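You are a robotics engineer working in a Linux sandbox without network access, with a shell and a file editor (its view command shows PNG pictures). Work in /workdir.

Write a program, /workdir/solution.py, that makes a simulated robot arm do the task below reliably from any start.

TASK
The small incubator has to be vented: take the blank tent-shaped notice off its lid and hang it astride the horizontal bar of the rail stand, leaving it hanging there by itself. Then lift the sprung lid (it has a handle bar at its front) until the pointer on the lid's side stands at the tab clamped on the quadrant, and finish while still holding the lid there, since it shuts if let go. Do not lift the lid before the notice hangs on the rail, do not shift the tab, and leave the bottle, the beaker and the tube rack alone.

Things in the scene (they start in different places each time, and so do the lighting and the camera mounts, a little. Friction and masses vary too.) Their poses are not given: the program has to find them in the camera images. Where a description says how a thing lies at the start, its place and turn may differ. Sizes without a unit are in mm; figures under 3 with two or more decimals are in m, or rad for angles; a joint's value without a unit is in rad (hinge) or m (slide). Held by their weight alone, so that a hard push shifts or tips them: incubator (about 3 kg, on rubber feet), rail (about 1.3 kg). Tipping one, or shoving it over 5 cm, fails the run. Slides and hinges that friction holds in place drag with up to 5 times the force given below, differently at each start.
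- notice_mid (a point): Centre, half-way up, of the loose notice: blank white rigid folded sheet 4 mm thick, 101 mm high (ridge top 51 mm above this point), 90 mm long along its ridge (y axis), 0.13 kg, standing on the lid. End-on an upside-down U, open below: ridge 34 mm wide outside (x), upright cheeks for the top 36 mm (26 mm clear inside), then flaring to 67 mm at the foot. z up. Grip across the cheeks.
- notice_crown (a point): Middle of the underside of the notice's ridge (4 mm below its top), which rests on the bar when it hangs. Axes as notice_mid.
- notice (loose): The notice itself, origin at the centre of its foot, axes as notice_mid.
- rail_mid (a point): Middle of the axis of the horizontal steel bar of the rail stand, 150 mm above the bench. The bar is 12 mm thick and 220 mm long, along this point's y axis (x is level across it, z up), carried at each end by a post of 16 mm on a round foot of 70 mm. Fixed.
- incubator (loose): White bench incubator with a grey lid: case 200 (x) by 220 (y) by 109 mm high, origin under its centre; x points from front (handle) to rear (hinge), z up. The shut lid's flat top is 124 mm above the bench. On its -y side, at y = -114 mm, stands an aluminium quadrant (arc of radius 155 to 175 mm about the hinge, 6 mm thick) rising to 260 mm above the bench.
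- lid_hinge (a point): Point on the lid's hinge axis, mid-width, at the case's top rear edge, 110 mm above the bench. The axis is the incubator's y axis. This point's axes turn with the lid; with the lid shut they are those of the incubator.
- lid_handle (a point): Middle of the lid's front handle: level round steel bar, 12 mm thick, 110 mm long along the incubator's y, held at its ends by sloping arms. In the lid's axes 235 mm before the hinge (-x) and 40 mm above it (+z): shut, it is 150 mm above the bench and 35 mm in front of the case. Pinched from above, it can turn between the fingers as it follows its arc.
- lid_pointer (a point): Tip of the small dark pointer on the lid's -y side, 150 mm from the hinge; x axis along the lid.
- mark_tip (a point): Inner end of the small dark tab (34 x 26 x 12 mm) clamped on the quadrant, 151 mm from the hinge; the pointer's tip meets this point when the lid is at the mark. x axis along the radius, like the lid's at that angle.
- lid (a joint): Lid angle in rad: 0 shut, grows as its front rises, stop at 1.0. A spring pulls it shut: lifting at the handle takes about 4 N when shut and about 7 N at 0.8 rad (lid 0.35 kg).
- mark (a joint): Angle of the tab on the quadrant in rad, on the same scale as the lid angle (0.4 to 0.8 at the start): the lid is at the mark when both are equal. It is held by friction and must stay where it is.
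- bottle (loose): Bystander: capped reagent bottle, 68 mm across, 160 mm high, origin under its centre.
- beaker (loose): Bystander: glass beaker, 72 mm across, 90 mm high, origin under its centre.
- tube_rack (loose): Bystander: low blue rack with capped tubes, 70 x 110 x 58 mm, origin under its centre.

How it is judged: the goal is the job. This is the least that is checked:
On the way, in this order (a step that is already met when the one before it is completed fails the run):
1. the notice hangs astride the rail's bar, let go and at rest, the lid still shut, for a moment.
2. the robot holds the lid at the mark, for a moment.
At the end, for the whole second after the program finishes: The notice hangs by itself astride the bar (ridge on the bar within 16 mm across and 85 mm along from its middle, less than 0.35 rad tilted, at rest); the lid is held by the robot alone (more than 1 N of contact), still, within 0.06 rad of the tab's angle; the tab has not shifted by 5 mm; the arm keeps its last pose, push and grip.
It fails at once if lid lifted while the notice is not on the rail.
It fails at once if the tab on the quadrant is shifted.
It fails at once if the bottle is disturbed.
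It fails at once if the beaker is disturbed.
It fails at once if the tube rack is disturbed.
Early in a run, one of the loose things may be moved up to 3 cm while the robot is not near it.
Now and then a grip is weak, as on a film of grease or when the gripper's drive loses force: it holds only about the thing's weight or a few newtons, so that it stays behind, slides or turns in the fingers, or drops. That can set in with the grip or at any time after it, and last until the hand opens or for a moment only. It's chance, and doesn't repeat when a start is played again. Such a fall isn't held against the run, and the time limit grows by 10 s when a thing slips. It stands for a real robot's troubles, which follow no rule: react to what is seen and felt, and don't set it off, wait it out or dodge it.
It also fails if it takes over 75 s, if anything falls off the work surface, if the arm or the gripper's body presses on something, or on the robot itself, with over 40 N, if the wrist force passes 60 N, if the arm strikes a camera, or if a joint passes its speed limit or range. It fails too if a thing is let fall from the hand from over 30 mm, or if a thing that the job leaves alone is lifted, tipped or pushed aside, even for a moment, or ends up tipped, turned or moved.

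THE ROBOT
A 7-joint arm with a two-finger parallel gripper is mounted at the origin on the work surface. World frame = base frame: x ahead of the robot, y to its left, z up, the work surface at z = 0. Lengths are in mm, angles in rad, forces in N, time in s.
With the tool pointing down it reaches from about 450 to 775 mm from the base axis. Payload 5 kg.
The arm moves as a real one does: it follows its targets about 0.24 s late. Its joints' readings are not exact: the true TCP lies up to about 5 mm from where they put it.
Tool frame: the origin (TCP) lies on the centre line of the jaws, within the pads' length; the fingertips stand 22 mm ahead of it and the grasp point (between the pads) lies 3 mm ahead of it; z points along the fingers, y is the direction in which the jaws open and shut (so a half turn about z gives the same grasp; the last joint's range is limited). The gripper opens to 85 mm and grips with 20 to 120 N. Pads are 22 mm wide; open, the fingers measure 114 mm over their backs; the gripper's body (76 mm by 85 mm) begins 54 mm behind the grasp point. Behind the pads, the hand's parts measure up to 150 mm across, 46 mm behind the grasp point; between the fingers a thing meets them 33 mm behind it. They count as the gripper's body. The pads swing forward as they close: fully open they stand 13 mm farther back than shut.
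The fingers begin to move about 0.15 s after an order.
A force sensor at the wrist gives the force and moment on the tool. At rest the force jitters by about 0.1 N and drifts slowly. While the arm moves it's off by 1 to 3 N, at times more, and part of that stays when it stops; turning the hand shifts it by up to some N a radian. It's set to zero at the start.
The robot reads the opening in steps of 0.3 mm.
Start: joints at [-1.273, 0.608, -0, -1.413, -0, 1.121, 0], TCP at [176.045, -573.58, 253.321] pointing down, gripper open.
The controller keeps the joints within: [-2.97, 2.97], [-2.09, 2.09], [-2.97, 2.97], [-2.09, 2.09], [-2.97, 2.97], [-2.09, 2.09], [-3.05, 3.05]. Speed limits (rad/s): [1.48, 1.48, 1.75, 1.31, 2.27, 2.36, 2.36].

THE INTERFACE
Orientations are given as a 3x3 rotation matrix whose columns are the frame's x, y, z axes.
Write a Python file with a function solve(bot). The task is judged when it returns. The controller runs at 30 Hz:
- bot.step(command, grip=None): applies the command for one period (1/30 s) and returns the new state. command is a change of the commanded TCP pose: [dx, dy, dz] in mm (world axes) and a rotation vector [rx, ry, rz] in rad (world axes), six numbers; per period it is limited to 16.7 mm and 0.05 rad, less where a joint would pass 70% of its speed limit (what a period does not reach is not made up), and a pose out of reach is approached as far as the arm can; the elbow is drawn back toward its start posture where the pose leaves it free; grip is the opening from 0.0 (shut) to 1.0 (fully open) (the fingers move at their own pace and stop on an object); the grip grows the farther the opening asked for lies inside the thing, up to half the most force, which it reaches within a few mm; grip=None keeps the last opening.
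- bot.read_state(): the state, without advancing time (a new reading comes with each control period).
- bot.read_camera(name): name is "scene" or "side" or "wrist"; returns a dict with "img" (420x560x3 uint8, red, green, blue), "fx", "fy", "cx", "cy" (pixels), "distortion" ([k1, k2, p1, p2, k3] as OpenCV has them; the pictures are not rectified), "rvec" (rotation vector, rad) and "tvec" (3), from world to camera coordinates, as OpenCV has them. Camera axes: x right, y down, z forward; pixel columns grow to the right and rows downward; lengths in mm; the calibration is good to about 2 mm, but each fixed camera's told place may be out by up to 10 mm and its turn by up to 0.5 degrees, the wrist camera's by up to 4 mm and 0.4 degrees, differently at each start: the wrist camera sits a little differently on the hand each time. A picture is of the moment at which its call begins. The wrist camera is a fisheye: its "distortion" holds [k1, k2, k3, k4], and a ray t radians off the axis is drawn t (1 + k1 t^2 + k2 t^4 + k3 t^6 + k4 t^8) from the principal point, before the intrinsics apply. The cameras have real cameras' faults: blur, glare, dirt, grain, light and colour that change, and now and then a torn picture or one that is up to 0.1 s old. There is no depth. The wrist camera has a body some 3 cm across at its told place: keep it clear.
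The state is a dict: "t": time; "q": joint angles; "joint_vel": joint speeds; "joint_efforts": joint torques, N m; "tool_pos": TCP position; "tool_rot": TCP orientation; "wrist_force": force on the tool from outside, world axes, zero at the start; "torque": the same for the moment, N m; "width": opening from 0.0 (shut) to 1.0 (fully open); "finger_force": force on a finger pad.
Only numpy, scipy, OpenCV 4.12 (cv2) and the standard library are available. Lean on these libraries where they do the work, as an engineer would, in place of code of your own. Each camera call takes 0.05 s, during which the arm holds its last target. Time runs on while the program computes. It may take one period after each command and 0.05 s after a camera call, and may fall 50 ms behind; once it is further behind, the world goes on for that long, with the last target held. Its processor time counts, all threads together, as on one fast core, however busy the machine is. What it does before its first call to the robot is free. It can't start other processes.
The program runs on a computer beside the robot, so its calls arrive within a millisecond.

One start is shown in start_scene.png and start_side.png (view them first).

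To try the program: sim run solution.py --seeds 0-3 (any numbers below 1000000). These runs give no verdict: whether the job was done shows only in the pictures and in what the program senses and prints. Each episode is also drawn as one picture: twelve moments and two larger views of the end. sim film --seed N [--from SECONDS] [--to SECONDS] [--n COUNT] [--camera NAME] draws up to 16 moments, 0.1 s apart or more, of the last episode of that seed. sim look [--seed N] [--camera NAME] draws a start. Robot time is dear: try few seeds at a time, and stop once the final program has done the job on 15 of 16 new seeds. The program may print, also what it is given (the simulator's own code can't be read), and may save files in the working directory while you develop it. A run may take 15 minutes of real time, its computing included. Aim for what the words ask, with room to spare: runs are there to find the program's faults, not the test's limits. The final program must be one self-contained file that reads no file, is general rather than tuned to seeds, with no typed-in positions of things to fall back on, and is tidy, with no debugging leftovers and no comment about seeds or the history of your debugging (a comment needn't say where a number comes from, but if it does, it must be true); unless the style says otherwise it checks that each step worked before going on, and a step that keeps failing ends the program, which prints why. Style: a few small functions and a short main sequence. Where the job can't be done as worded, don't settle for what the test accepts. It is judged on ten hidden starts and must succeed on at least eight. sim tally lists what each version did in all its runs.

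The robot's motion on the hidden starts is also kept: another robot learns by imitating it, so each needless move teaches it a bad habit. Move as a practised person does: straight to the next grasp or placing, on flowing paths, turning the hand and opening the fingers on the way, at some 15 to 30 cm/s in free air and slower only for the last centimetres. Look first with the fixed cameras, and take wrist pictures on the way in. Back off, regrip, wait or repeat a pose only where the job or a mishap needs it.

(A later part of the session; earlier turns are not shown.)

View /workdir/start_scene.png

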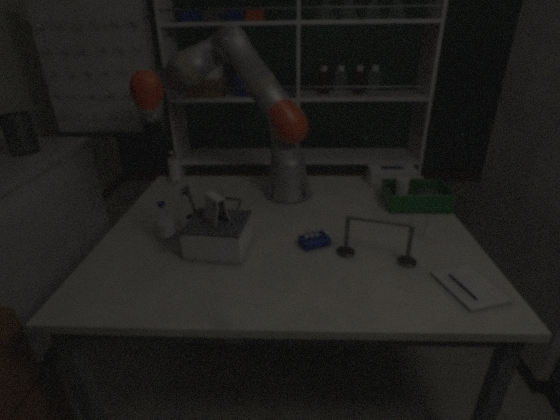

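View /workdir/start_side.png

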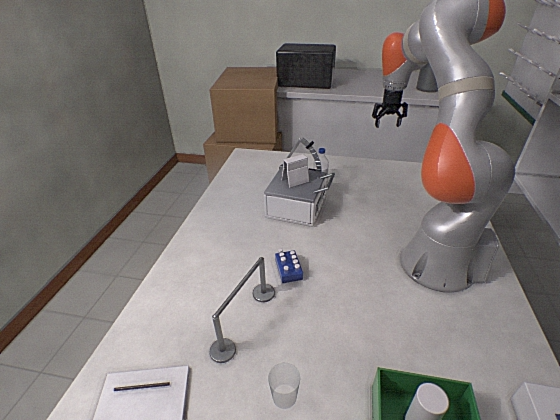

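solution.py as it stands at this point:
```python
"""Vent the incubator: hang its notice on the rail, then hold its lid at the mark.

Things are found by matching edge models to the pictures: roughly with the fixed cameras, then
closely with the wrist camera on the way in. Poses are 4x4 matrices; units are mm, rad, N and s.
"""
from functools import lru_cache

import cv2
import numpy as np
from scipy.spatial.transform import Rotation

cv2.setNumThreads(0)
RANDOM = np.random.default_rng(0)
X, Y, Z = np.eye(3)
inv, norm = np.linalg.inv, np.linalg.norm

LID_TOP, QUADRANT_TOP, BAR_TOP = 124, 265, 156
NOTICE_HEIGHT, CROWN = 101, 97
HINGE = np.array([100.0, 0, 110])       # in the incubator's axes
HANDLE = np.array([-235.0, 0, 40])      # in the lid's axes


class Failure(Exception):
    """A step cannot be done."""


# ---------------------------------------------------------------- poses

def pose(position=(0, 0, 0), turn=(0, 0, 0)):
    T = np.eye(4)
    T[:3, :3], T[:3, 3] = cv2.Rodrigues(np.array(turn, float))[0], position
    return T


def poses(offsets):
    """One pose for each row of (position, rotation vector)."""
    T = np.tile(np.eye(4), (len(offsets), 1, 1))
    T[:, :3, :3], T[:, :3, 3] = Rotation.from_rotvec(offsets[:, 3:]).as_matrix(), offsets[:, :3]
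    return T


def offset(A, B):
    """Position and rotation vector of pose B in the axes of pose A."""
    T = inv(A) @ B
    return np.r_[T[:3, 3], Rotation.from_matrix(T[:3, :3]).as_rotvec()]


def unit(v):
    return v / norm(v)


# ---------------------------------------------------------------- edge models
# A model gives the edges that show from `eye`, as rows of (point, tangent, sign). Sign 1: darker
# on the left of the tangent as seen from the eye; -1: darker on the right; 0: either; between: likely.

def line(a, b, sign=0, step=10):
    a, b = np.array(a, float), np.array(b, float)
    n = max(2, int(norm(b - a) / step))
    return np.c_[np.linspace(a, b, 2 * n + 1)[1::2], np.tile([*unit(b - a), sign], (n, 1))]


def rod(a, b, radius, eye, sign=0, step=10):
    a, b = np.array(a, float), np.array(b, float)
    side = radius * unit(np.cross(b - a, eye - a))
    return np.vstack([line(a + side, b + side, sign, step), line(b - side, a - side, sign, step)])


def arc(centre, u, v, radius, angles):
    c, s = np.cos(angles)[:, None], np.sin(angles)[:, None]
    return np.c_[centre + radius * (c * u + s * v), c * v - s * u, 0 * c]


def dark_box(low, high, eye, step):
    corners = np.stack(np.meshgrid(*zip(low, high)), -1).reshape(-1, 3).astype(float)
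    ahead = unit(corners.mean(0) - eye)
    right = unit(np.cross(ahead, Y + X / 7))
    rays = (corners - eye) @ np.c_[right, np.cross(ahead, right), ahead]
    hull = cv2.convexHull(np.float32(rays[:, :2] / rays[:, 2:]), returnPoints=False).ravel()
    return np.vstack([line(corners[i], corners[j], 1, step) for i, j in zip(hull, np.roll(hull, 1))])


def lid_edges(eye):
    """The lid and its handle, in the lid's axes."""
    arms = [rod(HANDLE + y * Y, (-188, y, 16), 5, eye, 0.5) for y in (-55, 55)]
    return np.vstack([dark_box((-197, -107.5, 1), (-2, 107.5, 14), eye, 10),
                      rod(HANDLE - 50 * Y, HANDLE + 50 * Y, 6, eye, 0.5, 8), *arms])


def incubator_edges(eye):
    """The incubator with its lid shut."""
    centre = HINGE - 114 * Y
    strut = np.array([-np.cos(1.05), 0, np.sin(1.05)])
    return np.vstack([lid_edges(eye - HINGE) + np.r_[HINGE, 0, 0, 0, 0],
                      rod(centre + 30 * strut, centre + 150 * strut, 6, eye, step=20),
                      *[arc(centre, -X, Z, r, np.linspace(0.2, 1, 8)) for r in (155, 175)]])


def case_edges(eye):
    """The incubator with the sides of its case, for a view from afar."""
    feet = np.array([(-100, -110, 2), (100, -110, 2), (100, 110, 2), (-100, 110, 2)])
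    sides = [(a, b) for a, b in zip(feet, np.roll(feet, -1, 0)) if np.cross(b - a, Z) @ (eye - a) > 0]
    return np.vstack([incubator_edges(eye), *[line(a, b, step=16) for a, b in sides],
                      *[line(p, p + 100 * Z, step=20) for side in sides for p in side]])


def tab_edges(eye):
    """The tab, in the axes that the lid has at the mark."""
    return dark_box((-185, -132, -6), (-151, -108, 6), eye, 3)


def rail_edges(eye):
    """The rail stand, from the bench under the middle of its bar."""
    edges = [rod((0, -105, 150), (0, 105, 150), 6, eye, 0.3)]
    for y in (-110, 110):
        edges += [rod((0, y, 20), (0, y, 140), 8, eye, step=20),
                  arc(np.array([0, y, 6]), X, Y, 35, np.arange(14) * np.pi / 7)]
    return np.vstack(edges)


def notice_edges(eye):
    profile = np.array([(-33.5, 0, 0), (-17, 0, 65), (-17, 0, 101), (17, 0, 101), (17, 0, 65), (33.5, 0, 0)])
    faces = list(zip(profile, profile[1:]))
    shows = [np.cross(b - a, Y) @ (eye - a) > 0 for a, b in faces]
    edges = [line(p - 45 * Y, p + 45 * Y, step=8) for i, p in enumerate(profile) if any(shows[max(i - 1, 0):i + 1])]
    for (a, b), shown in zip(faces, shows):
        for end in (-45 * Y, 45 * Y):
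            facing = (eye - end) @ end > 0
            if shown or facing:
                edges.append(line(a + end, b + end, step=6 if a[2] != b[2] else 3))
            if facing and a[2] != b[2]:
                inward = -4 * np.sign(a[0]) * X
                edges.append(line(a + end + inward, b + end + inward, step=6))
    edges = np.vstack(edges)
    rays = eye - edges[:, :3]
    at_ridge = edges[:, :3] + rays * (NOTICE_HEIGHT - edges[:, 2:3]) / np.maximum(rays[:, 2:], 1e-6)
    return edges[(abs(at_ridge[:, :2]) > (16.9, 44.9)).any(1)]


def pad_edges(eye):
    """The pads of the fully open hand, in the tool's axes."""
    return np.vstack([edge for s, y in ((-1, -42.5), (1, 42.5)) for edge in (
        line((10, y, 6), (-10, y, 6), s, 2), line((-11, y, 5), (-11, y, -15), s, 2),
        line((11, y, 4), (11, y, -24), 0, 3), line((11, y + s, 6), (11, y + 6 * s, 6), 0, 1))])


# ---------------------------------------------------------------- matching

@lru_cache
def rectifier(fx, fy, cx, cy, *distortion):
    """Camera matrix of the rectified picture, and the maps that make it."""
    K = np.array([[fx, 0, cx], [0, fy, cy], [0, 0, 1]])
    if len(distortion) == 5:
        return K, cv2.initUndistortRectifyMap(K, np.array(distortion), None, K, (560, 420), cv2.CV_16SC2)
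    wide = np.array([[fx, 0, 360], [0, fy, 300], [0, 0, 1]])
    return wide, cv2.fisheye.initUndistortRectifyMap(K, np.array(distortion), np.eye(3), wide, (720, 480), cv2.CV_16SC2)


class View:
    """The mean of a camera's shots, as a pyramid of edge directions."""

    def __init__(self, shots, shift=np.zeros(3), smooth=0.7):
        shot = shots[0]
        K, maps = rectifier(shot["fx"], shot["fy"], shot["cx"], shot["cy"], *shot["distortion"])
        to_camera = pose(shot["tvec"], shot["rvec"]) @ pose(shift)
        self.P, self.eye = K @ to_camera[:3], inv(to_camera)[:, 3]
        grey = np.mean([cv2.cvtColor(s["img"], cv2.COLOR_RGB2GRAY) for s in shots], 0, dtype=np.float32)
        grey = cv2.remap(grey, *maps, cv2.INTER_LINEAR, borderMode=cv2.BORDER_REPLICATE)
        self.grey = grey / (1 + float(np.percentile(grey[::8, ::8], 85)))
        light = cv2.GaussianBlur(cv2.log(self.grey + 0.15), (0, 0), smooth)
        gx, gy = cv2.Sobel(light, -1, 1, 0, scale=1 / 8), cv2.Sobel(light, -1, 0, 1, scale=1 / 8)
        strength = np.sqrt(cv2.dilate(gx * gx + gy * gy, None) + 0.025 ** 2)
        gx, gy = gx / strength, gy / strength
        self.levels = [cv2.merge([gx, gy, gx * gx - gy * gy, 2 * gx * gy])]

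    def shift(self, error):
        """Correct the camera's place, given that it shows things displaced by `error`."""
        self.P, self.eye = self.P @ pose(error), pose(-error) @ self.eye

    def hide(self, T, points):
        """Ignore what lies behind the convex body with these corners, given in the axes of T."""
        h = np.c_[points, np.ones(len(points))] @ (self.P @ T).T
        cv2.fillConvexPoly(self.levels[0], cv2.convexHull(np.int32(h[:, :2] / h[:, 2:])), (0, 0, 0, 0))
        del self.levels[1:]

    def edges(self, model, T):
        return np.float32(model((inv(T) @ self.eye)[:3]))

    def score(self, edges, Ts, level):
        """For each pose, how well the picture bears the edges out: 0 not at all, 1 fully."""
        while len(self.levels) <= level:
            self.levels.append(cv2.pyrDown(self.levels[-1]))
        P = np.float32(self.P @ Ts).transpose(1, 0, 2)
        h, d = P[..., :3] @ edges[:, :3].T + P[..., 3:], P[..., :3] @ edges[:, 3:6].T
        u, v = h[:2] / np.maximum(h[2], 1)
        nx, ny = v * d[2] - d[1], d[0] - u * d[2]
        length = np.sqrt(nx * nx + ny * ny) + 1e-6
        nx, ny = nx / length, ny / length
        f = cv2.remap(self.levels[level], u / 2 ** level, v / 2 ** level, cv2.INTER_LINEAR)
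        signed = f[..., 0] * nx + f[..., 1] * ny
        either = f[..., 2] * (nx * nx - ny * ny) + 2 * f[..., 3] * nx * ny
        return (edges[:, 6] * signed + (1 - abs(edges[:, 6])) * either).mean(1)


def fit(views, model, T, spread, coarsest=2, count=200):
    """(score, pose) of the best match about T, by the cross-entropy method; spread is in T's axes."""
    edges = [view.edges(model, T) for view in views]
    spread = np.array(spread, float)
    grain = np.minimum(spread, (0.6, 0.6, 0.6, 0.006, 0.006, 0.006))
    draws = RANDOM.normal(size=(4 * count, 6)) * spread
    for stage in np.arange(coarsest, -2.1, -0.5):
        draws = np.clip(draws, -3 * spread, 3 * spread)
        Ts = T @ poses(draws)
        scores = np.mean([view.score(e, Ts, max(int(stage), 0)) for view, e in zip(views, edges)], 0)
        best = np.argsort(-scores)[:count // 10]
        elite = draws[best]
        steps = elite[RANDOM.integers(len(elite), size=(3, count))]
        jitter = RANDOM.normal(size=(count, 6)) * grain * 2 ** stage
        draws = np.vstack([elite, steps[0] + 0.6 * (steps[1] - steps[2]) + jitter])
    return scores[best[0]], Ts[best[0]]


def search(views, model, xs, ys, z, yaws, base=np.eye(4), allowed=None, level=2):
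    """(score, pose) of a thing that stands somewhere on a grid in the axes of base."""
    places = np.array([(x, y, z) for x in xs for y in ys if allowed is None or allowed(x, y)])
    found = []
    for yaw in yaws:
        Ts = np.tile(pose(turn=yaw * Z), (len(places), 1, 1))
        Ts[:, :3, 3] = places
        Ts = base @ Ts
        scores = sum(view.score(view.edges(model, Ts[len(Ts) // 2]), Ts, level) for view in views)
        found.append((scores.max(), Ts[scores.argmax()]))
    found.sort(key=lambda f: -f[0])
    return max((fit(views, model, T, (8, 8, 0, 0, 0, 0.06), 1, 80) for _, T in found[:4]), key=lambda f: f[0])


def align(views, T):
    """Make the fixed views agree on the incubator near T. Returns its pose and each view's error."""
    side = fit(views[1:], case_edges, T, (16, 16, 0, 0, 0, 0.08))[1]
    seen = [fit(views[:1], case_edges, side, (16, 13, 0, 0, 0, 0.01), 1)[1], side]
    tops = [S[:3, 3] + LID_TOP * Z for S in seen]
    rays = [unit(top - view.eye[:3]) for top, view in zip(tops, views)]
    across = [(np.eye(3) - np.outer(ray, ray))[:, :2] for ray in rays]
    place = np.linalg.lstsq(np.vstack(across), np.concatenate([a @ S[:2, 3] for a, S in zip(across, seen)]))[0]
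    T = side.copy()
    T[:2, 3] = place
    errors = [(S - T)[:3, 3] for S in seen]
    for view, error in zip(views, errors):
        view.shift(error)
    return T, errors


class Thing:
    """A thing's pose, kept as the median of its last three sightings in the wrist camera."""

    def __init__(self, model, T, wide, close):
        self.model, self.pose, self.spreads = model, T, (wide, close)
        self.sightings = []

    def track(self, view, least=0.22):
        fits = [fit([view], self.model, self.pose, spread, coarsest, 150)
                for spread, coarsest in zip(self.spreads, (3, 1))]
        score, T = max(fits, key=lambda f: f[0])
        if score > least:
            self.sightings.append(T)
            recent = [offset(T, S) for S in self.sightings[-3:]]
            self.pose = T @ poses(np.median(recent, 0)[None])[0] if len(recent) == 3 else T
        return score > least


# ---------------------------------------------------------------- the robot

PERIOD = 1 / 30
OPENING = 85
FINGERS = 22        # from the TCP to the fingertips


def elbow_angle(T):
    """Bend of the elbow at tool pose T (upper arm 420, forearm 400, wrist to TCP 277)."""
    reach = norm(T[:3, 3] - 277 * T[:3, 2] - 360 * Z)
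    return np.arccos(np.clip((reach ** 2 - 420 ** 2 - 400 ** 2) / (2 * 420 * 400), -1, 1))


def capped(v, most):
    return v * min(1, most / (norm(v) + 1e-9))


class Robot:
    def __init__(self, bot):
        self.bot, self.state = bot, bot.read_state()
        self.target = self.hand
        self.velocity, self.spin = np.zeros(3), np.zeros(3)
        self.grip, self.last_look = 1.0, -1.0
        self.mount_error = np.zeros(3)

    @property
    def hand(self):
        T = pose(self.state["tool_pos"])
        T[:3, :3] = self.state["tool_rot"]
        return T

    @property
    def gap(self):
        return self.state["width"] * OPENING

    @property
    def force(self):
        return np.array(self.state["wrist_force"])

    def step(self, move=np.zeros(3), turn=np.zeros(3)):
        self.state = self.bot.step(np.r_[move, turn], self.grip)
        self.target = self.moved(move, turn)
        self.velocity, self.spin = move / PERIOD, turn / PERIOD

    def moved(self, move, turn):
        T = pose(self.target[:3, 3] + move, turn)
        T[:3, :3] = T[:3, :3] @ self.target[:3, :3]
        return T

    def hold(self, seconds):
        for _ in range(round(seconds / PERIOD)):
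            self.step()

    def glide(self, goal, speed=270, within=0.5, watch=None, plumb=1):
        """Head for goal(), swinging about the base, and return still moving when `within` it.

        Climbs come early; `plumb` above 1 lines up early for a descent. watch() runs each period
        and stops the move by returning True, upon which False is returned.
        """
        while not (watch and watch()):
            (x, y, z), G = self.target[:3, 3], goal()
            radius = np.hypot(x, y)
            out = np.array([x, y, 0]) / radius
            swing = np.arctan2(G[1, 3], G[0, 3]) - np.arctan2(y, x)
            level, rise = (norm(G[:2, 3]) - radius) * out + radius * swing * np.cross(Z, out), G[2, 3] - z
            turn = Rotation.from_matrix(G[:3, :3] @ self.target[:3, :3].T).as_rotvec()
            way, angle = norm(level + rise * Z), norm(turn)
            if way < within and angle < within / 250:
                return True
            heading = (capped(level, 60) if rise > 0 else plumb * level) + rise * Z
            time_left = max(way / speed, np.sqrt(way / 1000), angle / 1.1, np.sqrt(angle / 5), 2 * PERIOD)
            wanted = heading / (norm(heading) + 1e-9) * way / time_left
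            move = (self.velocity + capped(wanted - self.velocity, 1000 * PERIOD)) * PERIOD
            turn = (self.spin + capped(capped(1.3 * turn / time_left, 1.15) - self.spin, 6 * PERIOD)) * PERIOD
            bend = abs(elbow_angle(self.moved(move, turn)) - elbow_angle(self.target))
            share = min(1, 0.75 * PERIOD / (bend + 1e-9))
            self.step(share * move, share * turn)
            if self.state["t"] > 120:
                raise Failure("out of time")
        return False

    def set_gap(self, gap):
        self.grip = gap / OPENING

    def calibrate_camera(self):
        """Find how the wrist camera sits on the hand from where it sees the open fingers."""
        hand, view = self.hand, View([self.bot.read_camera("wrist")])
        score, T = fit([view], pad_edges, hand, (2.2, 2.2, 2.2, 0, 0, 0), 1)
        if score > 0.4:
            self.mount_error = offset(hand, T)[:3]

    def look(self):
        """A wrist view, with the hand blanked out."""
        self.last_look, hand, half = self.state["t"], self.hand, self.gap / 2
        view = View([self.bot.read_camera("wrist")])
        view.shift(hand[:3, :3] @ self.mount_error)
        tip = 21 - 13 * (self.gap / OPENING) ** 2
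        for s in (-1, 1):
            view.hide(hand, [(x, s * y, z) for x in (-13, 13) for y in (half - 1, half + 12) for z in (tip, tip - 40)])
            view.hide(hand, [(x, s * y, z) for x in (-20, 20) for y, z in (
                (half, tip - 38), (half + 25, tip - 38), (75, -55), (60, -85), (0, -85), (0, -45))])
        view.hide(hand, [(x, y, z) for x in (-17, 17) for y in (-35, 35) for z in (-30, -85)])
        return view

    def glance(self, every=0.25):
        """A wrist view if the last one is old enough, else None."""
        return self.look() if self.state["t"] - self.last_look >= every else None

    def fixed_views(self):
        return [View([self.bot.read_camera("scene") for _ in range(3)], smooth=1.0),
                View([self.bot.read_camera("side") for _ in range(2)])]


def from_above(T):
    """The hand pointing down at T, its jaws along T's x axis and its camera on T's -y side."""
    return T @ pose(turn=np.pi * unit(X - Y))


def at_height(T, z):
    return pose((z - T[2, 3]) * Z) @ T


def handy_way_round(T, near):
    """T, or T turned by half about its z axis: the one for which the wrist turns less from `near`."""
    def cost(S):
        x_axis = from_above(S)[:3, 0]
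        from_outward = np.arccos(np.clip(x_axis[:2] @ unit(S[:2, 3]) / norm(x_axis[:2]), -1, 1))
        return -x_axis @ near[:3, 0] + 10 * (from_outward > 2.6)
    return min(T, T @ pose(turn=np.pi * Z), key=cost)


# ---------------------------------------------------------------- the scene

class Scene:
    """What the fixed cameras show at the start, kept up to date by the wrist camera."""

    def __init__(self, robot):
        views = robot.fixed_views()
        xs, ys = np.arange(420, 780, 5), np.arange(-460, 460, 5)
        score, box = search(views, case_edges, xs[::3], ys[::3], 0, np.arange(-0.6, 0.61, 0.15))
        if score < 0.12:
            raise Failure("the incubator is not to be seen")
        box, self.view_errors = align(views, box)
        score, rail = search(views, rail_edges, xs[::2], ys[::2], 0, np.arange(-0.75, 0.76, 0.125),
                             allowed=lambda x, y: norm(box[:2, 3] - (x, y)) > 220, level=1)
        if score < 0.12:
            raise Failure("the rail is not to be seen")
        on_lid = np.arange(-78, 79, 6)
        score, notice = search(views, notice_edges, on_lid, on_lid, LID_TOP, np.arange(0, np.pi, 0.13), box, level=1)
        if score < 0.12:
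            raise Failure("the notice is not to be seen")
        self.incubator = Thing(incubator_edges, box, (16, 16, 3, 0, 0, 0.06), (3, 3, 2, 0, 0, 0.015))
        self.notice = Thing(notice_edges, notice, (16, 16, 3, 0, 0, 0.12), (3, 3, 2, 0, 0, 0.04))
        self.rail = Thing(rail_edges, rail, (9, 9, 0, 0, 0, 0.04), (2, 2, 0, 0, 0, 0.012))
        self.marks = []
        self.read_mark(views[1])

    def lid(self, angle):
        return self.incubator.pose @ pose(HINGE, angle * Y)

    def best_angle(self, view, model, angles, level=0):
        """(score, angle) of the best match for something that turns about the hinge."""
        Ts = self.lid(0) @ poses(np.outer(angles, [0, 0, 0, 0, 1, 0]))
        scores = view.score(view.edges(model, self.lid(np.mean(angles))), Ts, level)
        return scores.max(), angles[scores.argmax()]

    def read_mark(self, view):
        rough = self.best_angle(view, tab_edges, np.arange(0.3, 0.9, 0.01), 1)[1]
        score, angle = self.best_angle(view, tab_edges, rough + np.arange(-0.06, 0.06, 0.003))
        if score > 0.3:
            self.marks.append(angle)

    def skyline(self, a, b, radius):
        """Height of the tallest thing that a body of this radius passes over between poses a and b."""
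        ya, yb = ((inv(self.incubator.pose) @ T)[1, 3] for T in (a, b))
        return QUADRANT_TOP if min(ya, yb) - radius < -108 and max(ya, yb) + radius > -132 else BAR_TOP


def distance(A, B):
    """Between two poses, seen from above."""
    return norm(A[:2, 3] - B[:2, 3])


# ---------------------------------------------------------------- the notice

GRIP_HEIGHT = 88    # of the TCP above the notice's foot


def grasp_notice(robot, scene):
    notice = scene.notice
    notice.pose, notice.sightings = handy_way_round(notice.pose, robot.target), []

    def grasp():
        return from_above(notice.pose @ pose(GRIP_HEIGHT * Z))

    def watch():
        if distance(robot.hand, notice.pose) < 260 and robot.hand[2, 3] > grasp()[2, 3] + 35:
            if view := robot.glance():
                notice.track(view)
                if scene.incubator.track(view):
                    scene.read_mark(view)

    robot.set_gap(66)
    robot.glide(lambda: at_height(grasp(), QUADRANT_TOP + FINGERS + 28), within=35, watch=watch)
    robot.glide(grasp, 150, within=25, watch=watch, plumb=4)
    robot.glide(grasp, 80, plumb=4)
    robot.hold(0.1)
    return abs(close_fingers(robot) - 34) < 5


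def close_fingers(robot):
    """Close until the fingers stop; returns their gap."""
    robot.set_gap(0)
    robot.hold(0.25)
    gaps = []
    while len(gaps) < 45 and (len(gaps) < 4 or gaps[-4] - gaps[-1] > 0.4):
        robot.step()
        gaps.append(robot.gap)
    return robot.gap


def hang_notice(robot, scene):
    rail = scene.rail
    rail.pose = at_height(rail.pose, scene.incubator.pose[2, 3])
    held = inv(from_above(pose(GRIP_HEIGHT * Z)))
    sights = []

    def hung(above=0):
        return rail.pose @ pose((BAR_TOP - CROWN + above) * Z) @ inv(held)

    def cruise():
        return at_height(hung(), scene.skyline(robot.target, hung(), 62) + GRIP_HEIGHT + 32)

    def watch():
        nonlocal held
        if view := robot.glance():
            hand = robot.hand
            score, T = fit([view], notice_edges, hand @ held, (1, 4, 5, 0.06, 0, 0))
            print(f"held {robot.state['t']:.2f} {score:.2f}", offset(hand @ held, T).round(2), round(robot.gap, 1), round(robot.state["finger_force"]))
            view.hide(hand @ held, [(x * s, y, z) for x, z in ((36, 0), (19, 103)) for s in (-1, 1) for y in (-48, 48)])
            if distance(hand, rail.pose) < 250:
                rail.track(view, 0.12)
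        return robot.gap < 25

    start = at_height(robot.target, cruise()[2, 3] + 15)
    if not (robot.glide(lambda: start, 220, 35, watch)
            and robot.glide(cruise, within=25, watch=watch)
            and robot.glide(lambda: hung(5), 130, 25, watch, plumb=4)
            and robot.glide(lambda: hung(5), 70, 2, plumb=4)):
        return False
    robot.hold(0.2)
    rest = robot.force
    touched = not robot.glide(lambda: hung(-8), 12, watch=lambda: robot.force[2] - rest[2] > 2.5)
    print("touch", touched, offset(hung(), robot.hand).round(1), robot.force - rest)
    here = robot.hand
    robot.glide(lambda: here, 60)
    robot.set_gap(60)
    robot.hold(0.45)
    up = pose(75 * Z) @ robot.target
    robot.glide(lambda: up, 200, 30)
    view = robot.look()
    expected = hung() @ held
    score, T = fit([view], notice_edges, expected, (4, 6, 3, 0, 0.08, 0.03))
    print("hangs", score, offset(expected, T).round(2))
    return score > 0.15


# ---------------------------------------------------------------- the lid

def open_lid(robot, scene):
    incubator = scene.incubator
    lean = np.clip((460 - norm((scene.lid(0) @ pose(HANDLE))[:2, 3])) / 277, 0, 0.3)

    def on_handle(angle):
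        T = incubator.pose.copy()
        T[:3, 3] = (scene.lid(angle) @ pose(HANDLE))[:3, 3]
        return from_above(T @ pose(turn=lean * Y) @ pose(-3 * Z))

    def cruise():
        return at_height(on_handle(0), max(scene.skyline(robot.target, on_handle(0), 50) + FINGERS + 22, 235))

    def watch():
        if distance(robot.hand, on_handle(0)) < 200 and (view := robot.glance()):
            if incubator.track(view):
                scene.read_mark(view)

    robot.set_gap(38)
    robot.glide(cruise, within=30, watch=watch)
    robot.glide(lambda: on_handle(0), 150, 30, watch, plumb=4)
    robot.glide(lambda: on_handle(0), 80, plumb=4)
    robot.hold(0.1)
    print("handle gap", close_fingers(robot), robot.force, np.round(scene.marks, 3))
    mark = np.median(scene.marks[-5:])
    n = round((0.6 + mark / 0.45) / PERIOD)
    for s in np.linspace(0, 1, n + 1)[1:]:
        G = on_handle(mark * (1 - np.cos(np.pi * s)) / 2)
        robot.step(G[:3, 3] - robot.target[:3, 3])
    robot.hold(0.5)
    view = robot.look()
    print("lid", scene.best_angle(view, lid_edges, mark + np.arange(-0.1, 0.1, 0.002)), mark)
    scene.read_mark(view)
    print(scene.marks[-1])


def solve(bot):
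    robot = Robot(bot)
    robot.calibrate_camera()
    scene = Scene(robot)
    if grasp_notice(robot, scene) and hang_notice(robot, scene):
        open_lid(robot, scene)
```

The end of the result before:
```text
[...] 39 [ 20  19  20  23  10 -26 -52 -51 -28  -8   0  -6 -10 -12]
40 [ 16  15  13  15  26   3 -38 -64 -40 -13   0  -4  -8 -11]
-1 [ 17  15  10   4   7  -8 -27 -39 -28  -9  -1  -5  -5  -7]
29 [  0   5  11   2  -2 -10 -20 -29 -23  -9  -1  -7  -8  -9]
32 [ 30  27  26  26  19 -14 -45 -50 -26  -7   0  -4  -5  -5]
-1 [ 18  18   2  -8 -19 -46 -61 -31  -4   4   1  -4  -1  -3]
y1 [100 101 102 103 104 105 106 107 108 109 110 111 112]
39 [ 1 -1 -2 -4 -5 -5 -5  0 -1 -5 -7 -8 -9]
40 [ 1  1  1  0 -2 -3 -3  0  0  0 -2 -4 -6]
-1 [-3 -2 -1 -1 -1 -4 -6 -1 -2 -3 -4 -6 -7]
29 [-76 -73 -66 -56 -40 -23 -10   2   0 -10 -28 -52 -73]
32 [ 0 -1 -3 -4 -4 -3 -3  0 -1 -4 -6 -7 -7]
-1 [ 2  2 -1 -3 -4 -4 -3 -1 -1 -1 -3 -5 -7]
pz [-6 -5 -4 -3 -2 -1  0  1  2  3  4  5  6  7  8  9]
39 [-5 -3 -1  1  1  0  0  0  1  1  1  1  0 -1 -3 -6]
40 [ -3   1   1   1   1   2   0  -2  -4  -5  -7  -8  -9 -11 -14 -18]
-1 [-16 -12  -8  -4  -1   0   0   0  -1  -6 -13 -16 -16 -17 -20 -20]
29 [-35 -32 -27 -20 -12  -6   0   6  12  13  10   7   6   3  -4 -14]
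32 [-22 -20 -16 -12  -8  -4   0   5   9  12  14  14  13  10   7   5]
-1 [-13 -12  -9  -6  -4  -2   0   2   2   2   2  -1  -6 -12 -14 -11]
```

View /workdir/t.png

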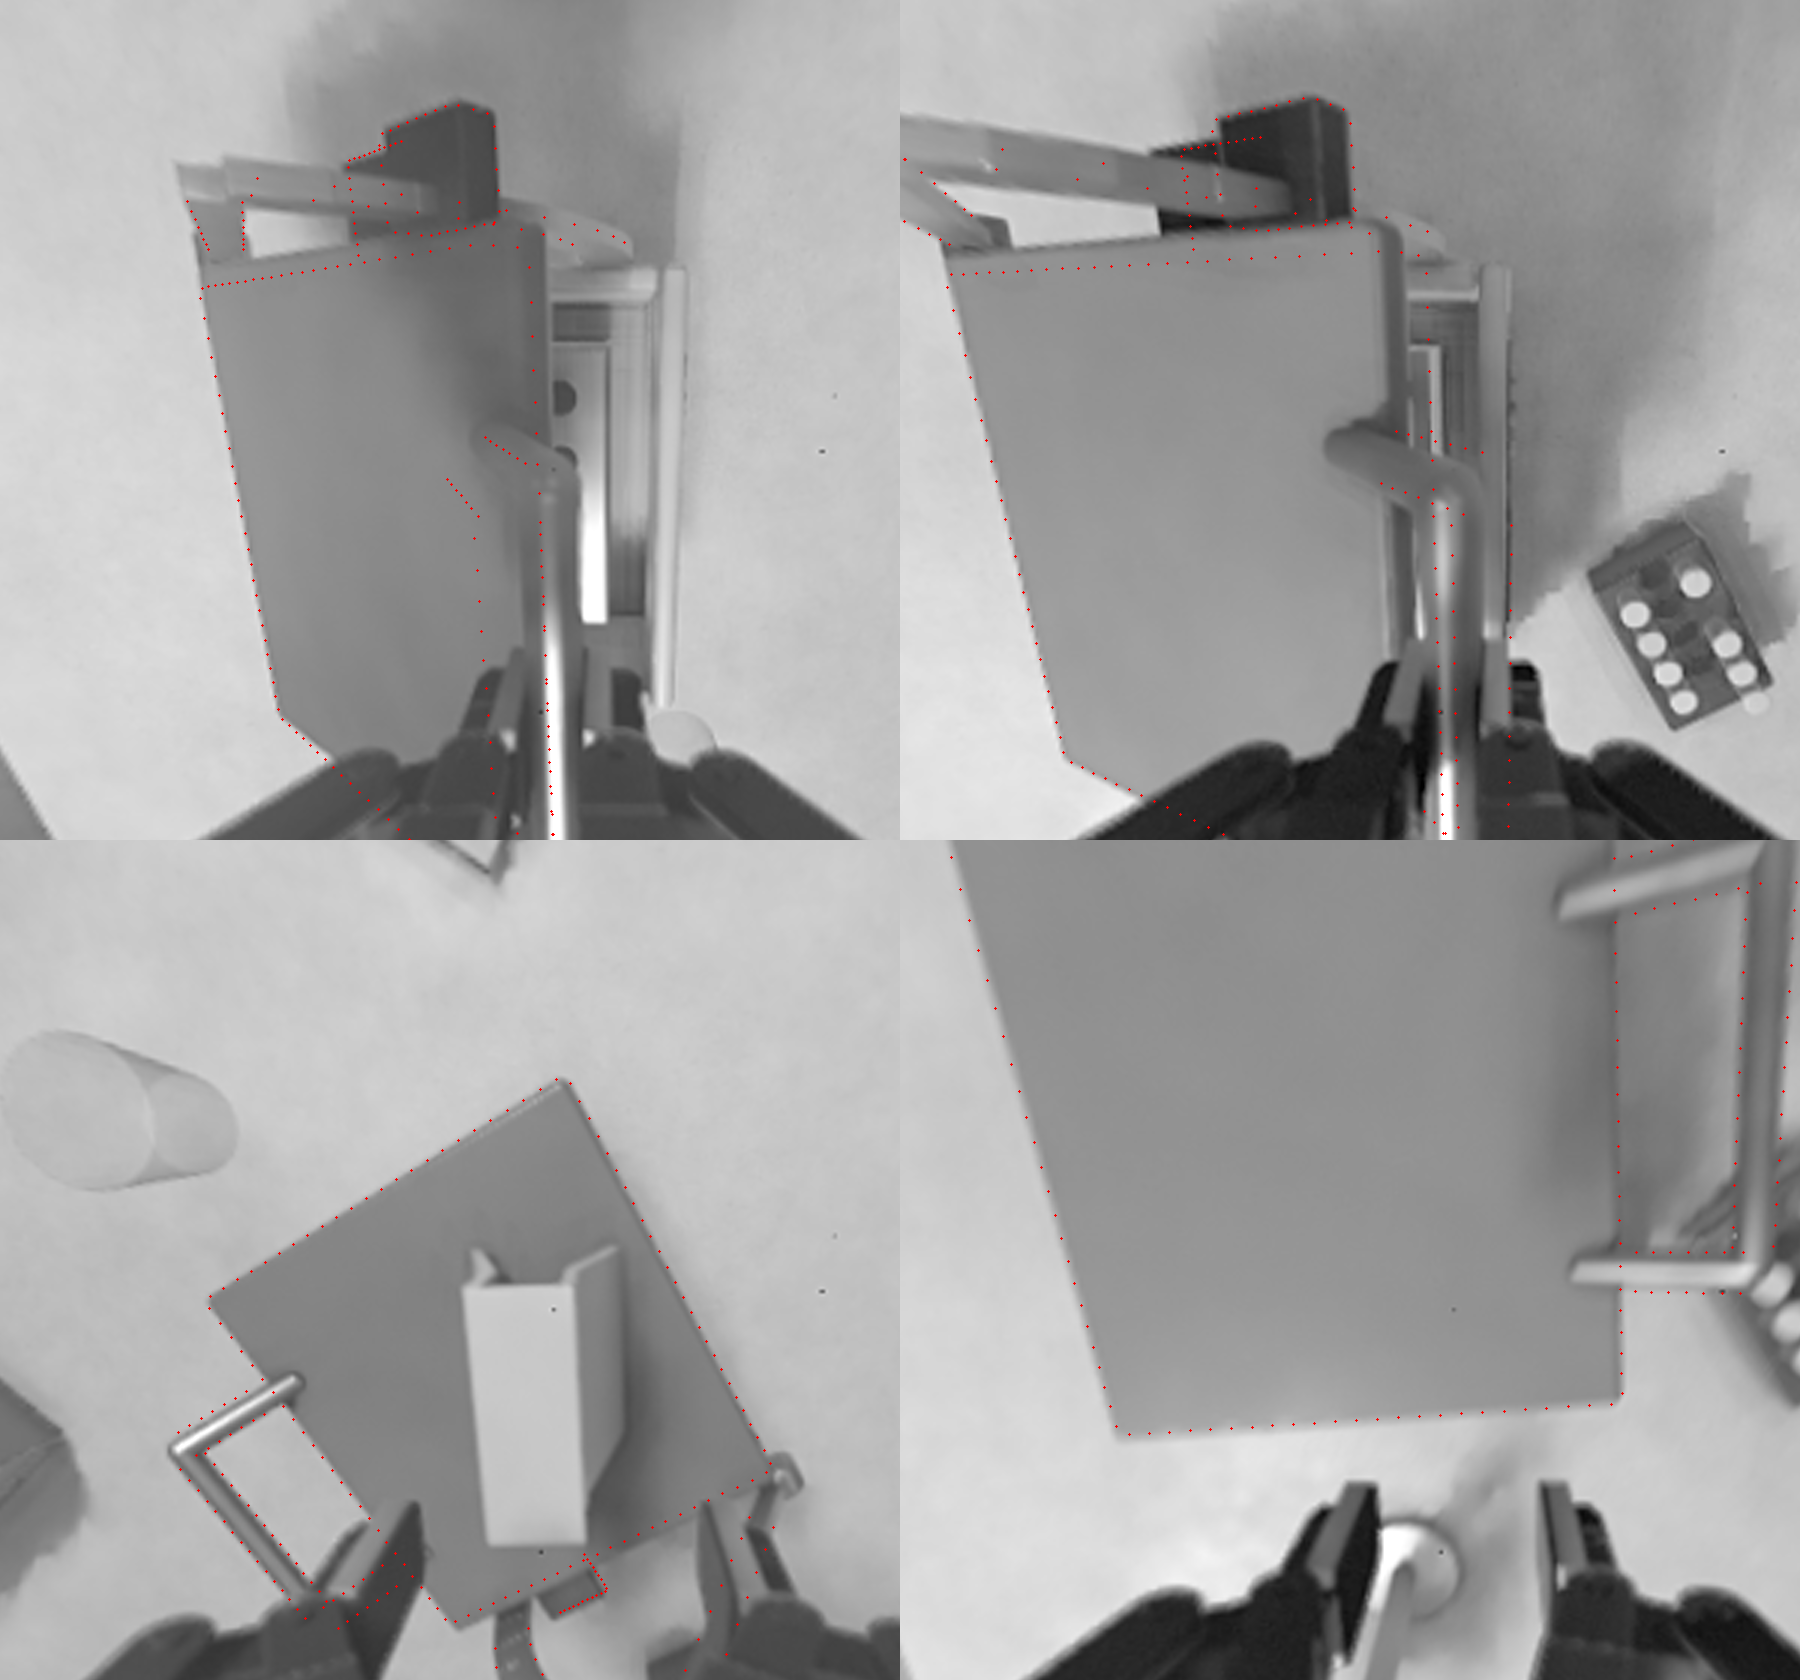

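```bash
cd /workdir; python3 - <<'E'
s=open('part1.py').read()
a=s.index("def lid_edges");b=s.index("def case_edges")
s=s[:a]+'''def lid_edges(eye):
    """The lid and its pointer, in the lid's axes."""
    return np.vstack([dark_box((-198, -107.5, 1), (-2, 107.5, 14), eye, 10),
                      line((-115, -130, 2), (-115, -108, 2), 1, 4), line((-148, -130, 2), (-115, -130, 2), 1, 6)])


def incubator_edges(eye):
    """The shut lid, its handle and the quadrant."""
    bar, centre = HINGE + HANDLE, HINGE - 114 * Y
    strut = np.array([-np.cos(1.05), 0, np.sin(1.05)])
    return np.vstack([lid_edges(eye - HINGE) + np.r_[HINGE, 0, 0, 0, 0],
                      rod(bar - 50 * Y, bar + 50 * Y, 6, eye, 0.7, 8),
                      *[rod(bar + y * Y, (-96, y, 131), 5.5, eye, 0.7) for y in (-55, 55)],
                      rod(centre + 30 * strut, centre + 150 * strut, 6, eye, step=20),
                      *[arc(centre, -X, Z, r, np.linspace(0.2, 1, 8)) for r in (155, 175)]])


'''+s[b:]
s=s.replace("    draws = RANDOM.normal(size=(4 * count, 6)) * spread\n","    draws = np.vstack([RANDOM.normal(size=(2 * count, 6)), RANDOM.uniform(-3, 3, (3 * count, 6))]) * spread\n")
s=s.replace("    return scores[best[0]], Ts[best[0]]\n","    return scores[best[0]], Ts[best[0]]\n\n\ndef best_of(matches):\n    return max(matches, key=lambda match: match[0])\n")
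s=s.replace("return max((fit(views, model, T, (8, 8, 0, 0, 0, 0.06), 1, 80) for _, T in found[:4]), key=lambda f: f[0])","return best_of(fit(views, model, T, (6, 6, 0, 0, 0, 0.05), 1, 80) for _, T in found[:4])")
s=s.replace("def __init__(self, shots, shift=np.zeros(3), smooth=0.7)","def __init__(self, shots, smooth=0.7)").replace(' @ pose(shift)\n','\n')
open('part1.py','w').write(s)

s=open('part2.py').read()
a=s.index("class Thing");b=s.index("# ---------------------------------------------------------------- the robot")
s=s[:a]+'''class Thing:
    """A thing's pose, kept as the median of its last three sightings by the wrist camera."""

    def __init__(self, model, T, wide, close, least):
        self.model, self.wide, self.close, self.least = model, wide, close, least
        self.expect(T)

    def expect(self, T):
        self.expected, self.pose, self.sightings = T, T, []

    def track(self, view, frame=np.eye(4)):
        """Look widely about the expected pose and closely about the last; poses are in `frame`."""
        score, T = best_of([fit([view], self.model, frame @ self.expected, self.wide, 3, 150),
                            fit([view], self.model, frame @ self.pose, self.close, 1, 100)])
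        if score < self.least:
            return False
        self.pose = T = inv(frame) @ T
        self.sightings.append(T)
        if len(self.sightings) >= 3:
            self.pose = T @ poses(np.median([[offset(T, S)] for S in self.sightings[-3:]], 0))[0]
        return True


'''+s[b:]
s=s.replace('''        while not (watch and watch()):
''','''        deadline = self.state["t"] + 12
        while not (watch and watch()):
''').replace('''            if self.state["t"] > 120:
                raise Failure("out of time")
''','''            if self.state["t"] > deadline:
                raise Failure("a move does not come to its end")
''').replace("from_outward > 2.6","from_outward > 2.75")
s=s.replace('''    def set_gap(self, gap):
        self.grip = gap / OPENING
''','''    def halt(self):
        """Stop where the hand is now, taking back what it has yet to catch up on."""
        self.step(capped(self.hand[:3, 3] - self.target[:3, 3], 4))
        self.velocity = np.zeros(3)
        here = self.target.copy()
        here[:3, 3] = self.hand[:3, 3]
        self.glide(lambda: here, within=1)

    def rise(self, height, watch=None):
        """Go straight up, and return still moving near that height."""
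        above = at_height(self.target, max(height + 15, self.target[2, 3]))
        return self.glide(lambda: above, 220, 35, watch)

    def set_gap(self, gap):
        self.grip = gap / OPENING

    def close(self):
        """Close the fingers until they stop; returns their gap."""
        self.set_gap(0)
        self.hold(0.25)
        gaps = []
        while len(gaps) < 45 and (len(gaps) < 3 or gaps[-3] - gaps[-1] > 0.4):
            self.step()
            gaps.append(self.gap)
        return self.gap
''')
a=s.index("# ---------------------------------------------------------------- the scene")
s=s[:a]+'''def distance(A, B):
    """Between two poses, seen from above."""
    return norm(A[:2, 3] - B[:2, 3])


def come_down_on(robot, thing, goal, height, watch):
    """Travel at height() and come down on goal(), while watch() keeps the thing in sight."""
    def above():
        return at_height(goal(), height())

    if not robot.glide(above, within=30, watch=watch):
        return False
    deadline = robot.state["t"] + 2
    while len(thing.sightings) < 2:
        if robot.state["t"] > deadline or not robot.glide(above, watch=watch):
            return False
        robot.step()
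    rest = robot.force

    def bumped():
        return norm(robot.force - rest) > 9

    if (robot.glide(goal, 170, 28, lambda: bumped() or watch(), plumb=4)
            and robot.glide(goal, 90, watch=bumped, plumb=4)):
        return True
    robot.halt()
    return False


# ---------------------------------------------------------------- the scene

def found(match, name):
    if match[0] < 0.12:
        raise Failure(f"the {name} is not to be seen")
    return match[1]


class Scene:
    """What the fixed cameras show at the start, kept up to date by the wrist camera."""

    def __init__(self, robot):
        views = robot.fixed_views()
        xs, ys, on_lid = np.arange(420, 780, 5), np.arange(-460, 460, 5), np.arange(-78, 79, 6)
        box = found(search(views, case_edges, xs[::3], ys[::3], 0, np.arange(-0.6, 0.61, 0.15)), "incubator")
        box, self.view_errors = align(views, box)
        rail = found(search(views, rail_edges, xs[::2], ys[::2], 0, np.arange(-0.75, 0.76, 0.125), level=1,
                            allowed=lambda x, y: norm(box[:2, 3] - (x, y)) > 220), "rail")
        notice = found(search(views, notice_edges, on_lid, on_lid, LID_TOP, HALF_TURN, box, level=1), "notice")
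        self.incubator = Thing(incubator_edges, box, (16, 16, 2.5, 0, 0, 0.06), (3, 3, 1.5, 0, 0, 0.015), 0.25)
        self.notice = Thing(notice_edges, notice, (17, 17, 2.5, 0, 0, 0.12), (3, 3, 1.5, 0, 0, 0.04), 0.22)
        self.rail = Thing(rail_edges, rail, (9, 9, 0, 0, 0, 0.04), (2, 2, 0, 0, 0, 0.012), 0.14)
        self.marks = []
        self.read_mark(views[1], box)

    def fixed_views(self, robot):
        views = robot.fixed_views()
        for view, error in zip(views, self.view_errors):
            view.shift(error)
        return views

    def read_mark(self, view, incubator):
        """Add the tab's angle to the readings, if it shows well."""
        angles = np.arange(0.33, 0.87, 0.004)
        Ts = incubator @ pose(HINGE) @ poses(np.outer(angles, [0, 0, 0, 0, 1, 0]))
        rough = view.score(view.edges(tab_edges, Ts[len(Ts) // 2]), Ts, 1).argmax()
        scores = view.score(view.edges(tab_edges, Ts[rough]), Ts, 0)
        if scores.max() > 0.4:
            self.marks.append(angles[scores.argmax()])
        return scores.max() > 0.4

    def track_incubator(self, view):
        if self.incubator.track(view):
            self.read_mark(view, self.incubator.sightings[-1])

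    def skyline(self, a, b, radius):
        """Height of the tallest thing that a body of this radius passes over between poses a and b."""
        ya, yb = ((inv(self.incubator.pose) @ T)[1, 3] for T in (a, b))
        return QUADRANT_TOP if min(ya, yb) - radius < -108 and max(ya, yb) + radius > -132 else BAR_TOP

    def hung_pose(self):
        return self.rail.pose @ pose((BAR_TOP - CROWN) * Z)


# ---------------------------------------------------------------- the notice

GRASP = from_above(pose(88 * Z))    # the hand in the notice's axes, its pads on the cheeks
NOTICE_HULL = [(s * x, y, z) for x, z in ((36, 0), (19, 103)) for s in (-1, 1) for y in (-48, 48)]


def grasp_notice(robot, scene):
    notice = scene.notice
    notice.expect(handy_way_round(notice.pose, robot.target))

    def grasp():
        return notice.pose @ GRASP

    def height():
        tallest = max(scene.skyline(robot.target, grasp(), 75), notice.pose[2, 3] + NOTICE_HEIGHT + 25)
        return tallest + FINGERS + 28

    def watch():
        if distance(robot.hand, notice.pose) < 260 and (view := robot.glance()):
            notice.track(view)
            scene.track_incubator(view)

    robot.set_gap(58)
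    if not come_down_on(robot, notice, grasp, height, watch):
        return False
    robot.hold(0.1)
    return abs(robot.close() - 34) < 4


def carry_notice(robot, scene):
    """Bring the gripped notice astride the bar. If it starts to slide early on, stand it back instead."""
    rail, start = scene.rail, robot.target
    rail.expect(at_height(rail.pose, scene.incubator.pose[2, 3]))
    held = Thing(notice_edges, inv(GRASP), (0.5, 4, 9, 0.12, 0, 0), (0.5, 2, 2, 0.03, 0, 0), 0.2)
    held.sightings = [held.pose] * 2

    def slide():
        return offset(held.expected, held.pose)

    def sliding():
        return slide()[2] < -8 or abs(slide()[3]) > 0.15 or robot.state["finger_force"] < 12

    def hand_for(T, above):
        return pose(above * Z) @ T @ inv(held.pose if abs(slide()[3]) > 0.06 else held.expected @ pose(slide()[:3]))

    def height(goal):
        return scene.skyline(robot.target, goal, 62) + 32 + GRASP[2, 3] - min(slide()[2], 0)

    def lost():
        if view := robot.glance():
            held.track(view, robot.hand)
            if distance(robot.hand, rail.pose) < 250:
                view.hide(robot.hand @ held.pose, NOTICE_HULL)
                rail.track(view)
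        return robot.gap < 25

    def amiss():
        return lost() or sliding() and 2 * distance(robot.target, start) < distance(robot.target, rail.pose)

    if (robot.rise(height(rail.pose), amiss)
            and come_down_on(robot, rail, lambda: hand_for(scene.hung_pose(), 4), lambda: height(rail.pose), amiss)):
        return touch_down(robot, 14) and robot.gap > 25
    if robot.gap > 25:
        print("the notice is not safe in the hand or on its way: standing it back")
        stand = start @ held.expected
        if distance(robot.target, start) > 30:
            robot.rise(height(stand), lost)
        come_down_on(robot, held, lambda: hand_for(stand, 4), lambda: robot.target[2, 3], lost)
    return False


def touch_down(robot, depth):
    """Creep down until the load rests on something; False if nothing is met within that depth."""
    robot.hold(0.1)
    rest, below = robot.force[2], pose(-depth * Z) @ robot.target
    if robot.glide(lambda: below, 8, watch=lambda: robot.force[2] - rest > 2.5):
        return False
    robot.halt()
    return True


def let_go(robot):
    robot.set_gap(58)
    robot.hold(0.35)
    robot.rise(robot.target[2, 3] + 65)


def notice_hangs(robot, scene):
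    def hangs(views, spread, least):
        score, T = fit(views, notice_edges, scene.hung_pose(), spread)
        return score > least and abs(offset(scene.hung_pose(), T)[4]) < 0.25

    return (hangs([robot.look()], (3, 4, 1.5, 0, 0.05, 0.01), 0.22)
            or hangs(scene.fixed_views(robot), (4, 20, 2, 0, 0.04, 0.02), 0.2))


def find_notice(robot, scene):
    """Find the notice after a mishap, standing where it stood or under where the hand lost it."""
    if scene.notice.track(robot.look()) and scene.notice.track(robot.look()):
        return
    views, box = [*scene.fixed_views(robot), robot.look()], scene.incubator.pose
    x, y = (inv(box) @ robot.hand)[:2, 3]
    around, on_lid = np.arange(-180, 181, 9), np.arange(-90, 91, 9)
    score, T = best_of([search(views, notice_edges, on_lid, on_lid, LID_TOP, HALF_TURN, box),
                        search(views, notice_edges, x + around, y + around, 0, HALF_TURN, box)])
    if score < 0.15:
        raise Failure("the notice has fallen and stands nowhere upright")
    scene.notice.expect(T)


def hang_notice(robot, scene):
    gripped = grasp_notice(robot, scene)
    if gripped:
        carry_notice(robot, scene)
    let_go(robot)
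    if gripped and distance(robot.hand, scene.rail.pose) < 120 and notice_hangs(robot, scene):
        return True
    robot.rise(scene.notice.pose[2, 3] + NOTICE_HEIGHT + 80)
    robot.hold(0.4)
    find_notice(robot, scene)
    return False


# ---------------------------------------------------------------- the lid

def handle_at(incubator, angle):
    return (incubator @ pose(HINGE, angle * Y) @ pose(HANDLE))[:3, 3]


def grasp_handle(robot, scene):
    incubator = scene.incubator
    incubator.expect(incubator.pose)
    lean = np.clip((460 - norm(handle_at(incubator.pose, 0)[:2])) / WRIST, 0, 0.3)   # spares the elbow

    def grasp():
        return from_above(incubator.pose @ pose(HINGE + HANDLE, lean * Y) @ pose(-3 * Z))

    def height():
        return max(scene.skyline(robot.target, grasp(), 50) + FINGERS + 22, 235)

    def watch():
        if distance(robot.hand, grasp()) < 200 and (view := robot.glance()):
            scene.track_incubator(view)

    robot.set_gap(38)
    if not come_down_on(robot, incubator, grasp, height, watch):
        return False
    robot.hold(0.1)
    return abs(robot.close() - 11) < 4


def turn_lid(robot, scene, start, end, zero):
    """Take the handle along its arc, giving way to forces across the arc; False if it slips out."""
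    box = scene.incubator.pose
    steps = round((0.5 + abs(end - start) / 0.45) / PERIOD)
    angles = start + (end - start) * (1 - np.cos(np.pi * np.minimum(np.arange(steps + 10) / steps, 1))) / 2
    for a, b in zip(angles, angles[1:]):
        move = handle_at(box, b) - handle_at(box, a)
        roll = -5 * (b - a) * robot.target[:3, 2]       # the bar rolls along a pad as it turns
        across = np.array([unit(handle_at(box, a) - (box @ pose(HINGE))[:3, 3]), box[:3, 1]])
        push = across @ (robot.force - zero)
        give = 0.4 * PERIOD * (push - np.clip(push, -1, 1)) @ across
        robot.step(move + roll + give)
        if robot.gap < 5:
            return False
    return True


def read_lid(robot, scene, about):
    """Lid angle, and how far the bar is ahead of the TCP, from the hinge's place as seen from the hand.

    The bar is between the pads and the hinge at its known height, so the angle fixes the lid's pose.
    """
    view, hand, box = robot.look(), robot.hand, scene.incubator.pose
    guesses = []
    for angle in about + np.arange(-0.13, 0.06, 0.004):
        bar = handle_at(box, angle)
        depth = (bar[2] - hand[2, 3]) / hand[2, 2]
        shift = (hand[:3, 3] + depth * hand[:3, 2] - bar) @ box[:3, 0]
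        guesses += [(angle, depth, box @ pose((shift, y, 0))) for y in range(-4, 5)]
    lids = np.array([T @ pose(HINGE, angle * Y) for angle, _, T in guesses])
    scores = view.score(view.edges(lid_edges, lids[len(lids) // 2]), lids, 0)
    angle, depth, T = guesses[scores.argmax()]
    if scores.max() < 0.12:
        return None
    seen = scene.read_mark(view, T)
    print("lid", round(scores.max(), 2), round(angle, 3), round(depth, 1), offset(box, T)[:2], seen, np.round(scene.marks, 3).tolist(), robot.force)
    return angle, scene.marks[-1] if seen else np.median(scene.marks), depth


def open_lid(robot, scene):
    zero = robot.force
    if grasp_handle(robot, scene):
        if not scene.marks:
            raise Failure("the tab is not to be seen")
        angle, mark = 0, np.median(scene.marks)
        for _ in range(3):
            if not turn_lid(robot, scene, angle, mark, zero):
                break
            reading = read_lid(robot, scene, mark)
            angle, mark, depth = reading or (mark, mark, FINGERS)
            if depth > 14 or robot.state["finger_force"] < 12:
                turn_lid(robot, scene, angle, 0.02, zero)
                break
            if abs(mark - angle) < 0.025 and robot.gap > 5:
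                return True
    robot.set_gap(38)
    robot.hold(0.35)
    return False


# ---------------------------------------------------------------- the job

def insist(step, name, robot, scene):
    for _ in range(4):
        if step(robot, scene):
            return
        print(f"{name} did not work at {robot.state['t']:.1f} s")
    raise Failure(f"{name} keeps failing")


def solve(bot):
    robot = Robot(bot)
    try:
        robot.calibrate_camera()
        scene = Scene(robot)
        insist(hang_notice, "hanging the notice", robot, scene)
        insist(open_lid, "holding the lid at the mark", robot, scene)
        print("done: the notice hangs on the rail and the lid is held at the mark")
    except Failure as why:
        print("stopped:", why)
'''
s=s.replace("FINGERS = 22        # from the TCP to the fingertips","FINGERS = 22        # from the TCP to the fingertips\nWRIST = 277         # from the wrist joint to the TCP").replace("277 * T","WRIST * T").replace(", forearm 400, wrist to TCP 277)",", forearm 400, shoulder 360 high)")
open('part2.py','w').write(s)
s=open('part1.py').read().replace("X, Y, Z = np.eye(3)\n","X, Y, Z = np.eye(3)\nHALF_TURN = np.arange(24) * np.pi / 24\n")
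open('part1.py','w').write(s)
E
cat >> harness.py <<'E'
_track=Thing.track
def _tr(s,v,*a):
    r=_track(s,v,*a); return r
_td=touch_down
def touch_down(robot,d):
    z=robot.target[2,3];t=robot.state['t'];r=_td(robot,d);print('touch',r,'after %.1f mm %.2f s'%(z-robot.hand[2,3],robot.state['t']-t),robot.force);return r
_nh=notice_hangs
def notice_hangs(robot,scene):
    n=len(_fits);r=_nh(robot,scene);print('hangs',r,[(round(float(f[2]),2),offset(scene.hung_pose(),f[3]).round(2).tolist()) for f in _fits[n:]]);return r
_cl=Robot.close
def _c(s):
    g=_cl(s);print('closed t%.1f gap %.1f'%(s.state['t'],g),s.force,'lag',offset(s.target,s.hand)[:3],'q',s.state['q']);return g
Robot.close=_c
E
cat > go.sh <<'E'
cat part1.py part2.py > solution.py; cat solution.py harness.py $2 > dev.py; sim run dev.py --seeds $1 | grep -v 'drawn\|printed:'
E
sh go.sh 0-1; sh go.sh 4-5
```

```text
seed 0: ran (21.39 s, 0.56 s of it while the program computed)
  peaks (forces smoothed over 0.04 s; joint_speed as a share of its limit): {'wrist_N': 16.21, 'joint_speed': 0.3}
    closed t7.0 gap 33.3 [-4.16 -0.49  9.52] lag [-0.04 -0.12 -0.61] q [ 0.37  0.68  0.1  -1.42 -0.07  1.04  1.19]
    touch True after 6.3 mm 1.13 s [-3.68  1.06 14.03]
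    hangs True [(0.35, [0.47, -0.55, -1.63, -0.0, -0.01, -0.02])]
    closed t16.7 gap 10.1 [-2.87 -0.04  4.59] lag [-0.03  0.25 -0.29] q [ 0.61  0.56  0.02 -1.84 -0.01  0.75  2.45]
    lid 0.35 0.668 2.4 [ 0.72 -3.  ] False [0.682, 0.674, 0.682, 0.682, 0.67, 0.67, 0.674, 0.69, 0.686, 0.686] [-4.52  1.55 -4.58]
    done: the notice hangs on the rail and the lid is held at the mark
    log 28410
seed 1: ran (20.76 s, 0.59 s of it while the program computed)
  peaks (forces smoothed over 0.04 s; joint_speed as a share of its limit): {'wrist_N': 14.34, 'joint_speed': 0.49}
    closed t4.5 gap 33.0 [-1.87  3.52 11.36] lag [ 0.07  0.02 -0.62] q [-0.54  0.5   0.19 -1.73 -0.11  0.93 -0.21]
    touch True after 5.9 mm 1.10 s [-3.16 -1.95 12.42]
    hangs True [(0.43, [-0.6, -0.34, -0.89, 0.0, 0.01, -0.01])]
    closed t15.8 gap 10.1 [0.54 1.03 2.65] lag [ 0.03 -0.05 -0.33] q [-0.44  0.49 -0.1  -1.97 -0.06  0.78  0.87]
    lid 0.32 0.808 2.8 [ 1.07 -3.  ] True [0.826, 0.822, 0.818, 0.81, 0.806, 0.818, 0.83, 0.826, 0.822, 0.83] [-5.28 -3.66 -7.03]
    done: the notice hangs on the rail and the lid is held at the mark
    log 12509
2 run
seed 4: ran (19.83 s, 0.57 s of it while the program computed)
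  peaks (forces smoothed over 0.04 s; joint_speed as a share of its limit): {'wrist_N': 11.18, 'joint_speed': 0.34}
    closed t6.6 gap 33.0 [-1.5   0.73  7.74] lag [-0.05 -0.09 -0.55] q [ 0.17  0.77  0.02 -1.24 -0.01  1.13  2.1 ]
    touch True after 3.7 mm 0.80 s [-0.97  1.71  2.47]
    hangs True [(0.34, [-1.52, -0.24, -1.99, 0.0, 0.01, 0.0])]
    closed t15.6 gap 10.1 [-6.44  1.44  5.65] lag [ 0.05  0.42 -0.21] q [ 0.34  0.59  0.04 -1.78 -0.03  0.77  2.18]
    lid 0.23 0.468 2.2 [ 0.99 -4.  ] False [0.474, 0.502, 0.434, 0.534, 0.478, 0.47, 0.502, 0.466, 0.486, 0.49, 0.486] [-0.61  2.22 -8.03]
    done: the notice hangs on the rail and the lid is held at the mark
    log 18051
seed 5: ran (18.62 s, 0.57 s of it while the program computed)
  peaks (forces smoothed over 0.04 s; joint_speed as a share of its limit): {'wrist_N': 12.66, 'joint_speed': 0.32}
    closed t4.4 gap 33.3 [-2.16  0.57 10.32] lag [ 0.1   0.04 -0.64] q [-0.51  0.72  0.06 -1.35 -0.04  1.07  0.65]
    touch True after 4.9 mm 0.97 s [-1.51 -1.52 11.14]
    hangs True [(0.36, [0.67, 0.9, -1.68, -0.0, -0.01, 0.02])]
    closed t14.4 gap 10.1 [-1.42  0.44  3.74] lag [ 0.02  0.1  -0.32] q [-0.6   0.57 -0.03 -1.82  0.02  0.76  1.04]
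    lid 0.31 0.448 0.7 [ 0.23 -3.  ] False [0.438, 0.478, 0.466, 0.43, 0.386, 0.45, 0.466, 0.462, 0.458] [-1.07  0.43 -7.5 ]
    done: the notice hangs on the rail and the lid is held at the mark
    log 48982
2 run
```

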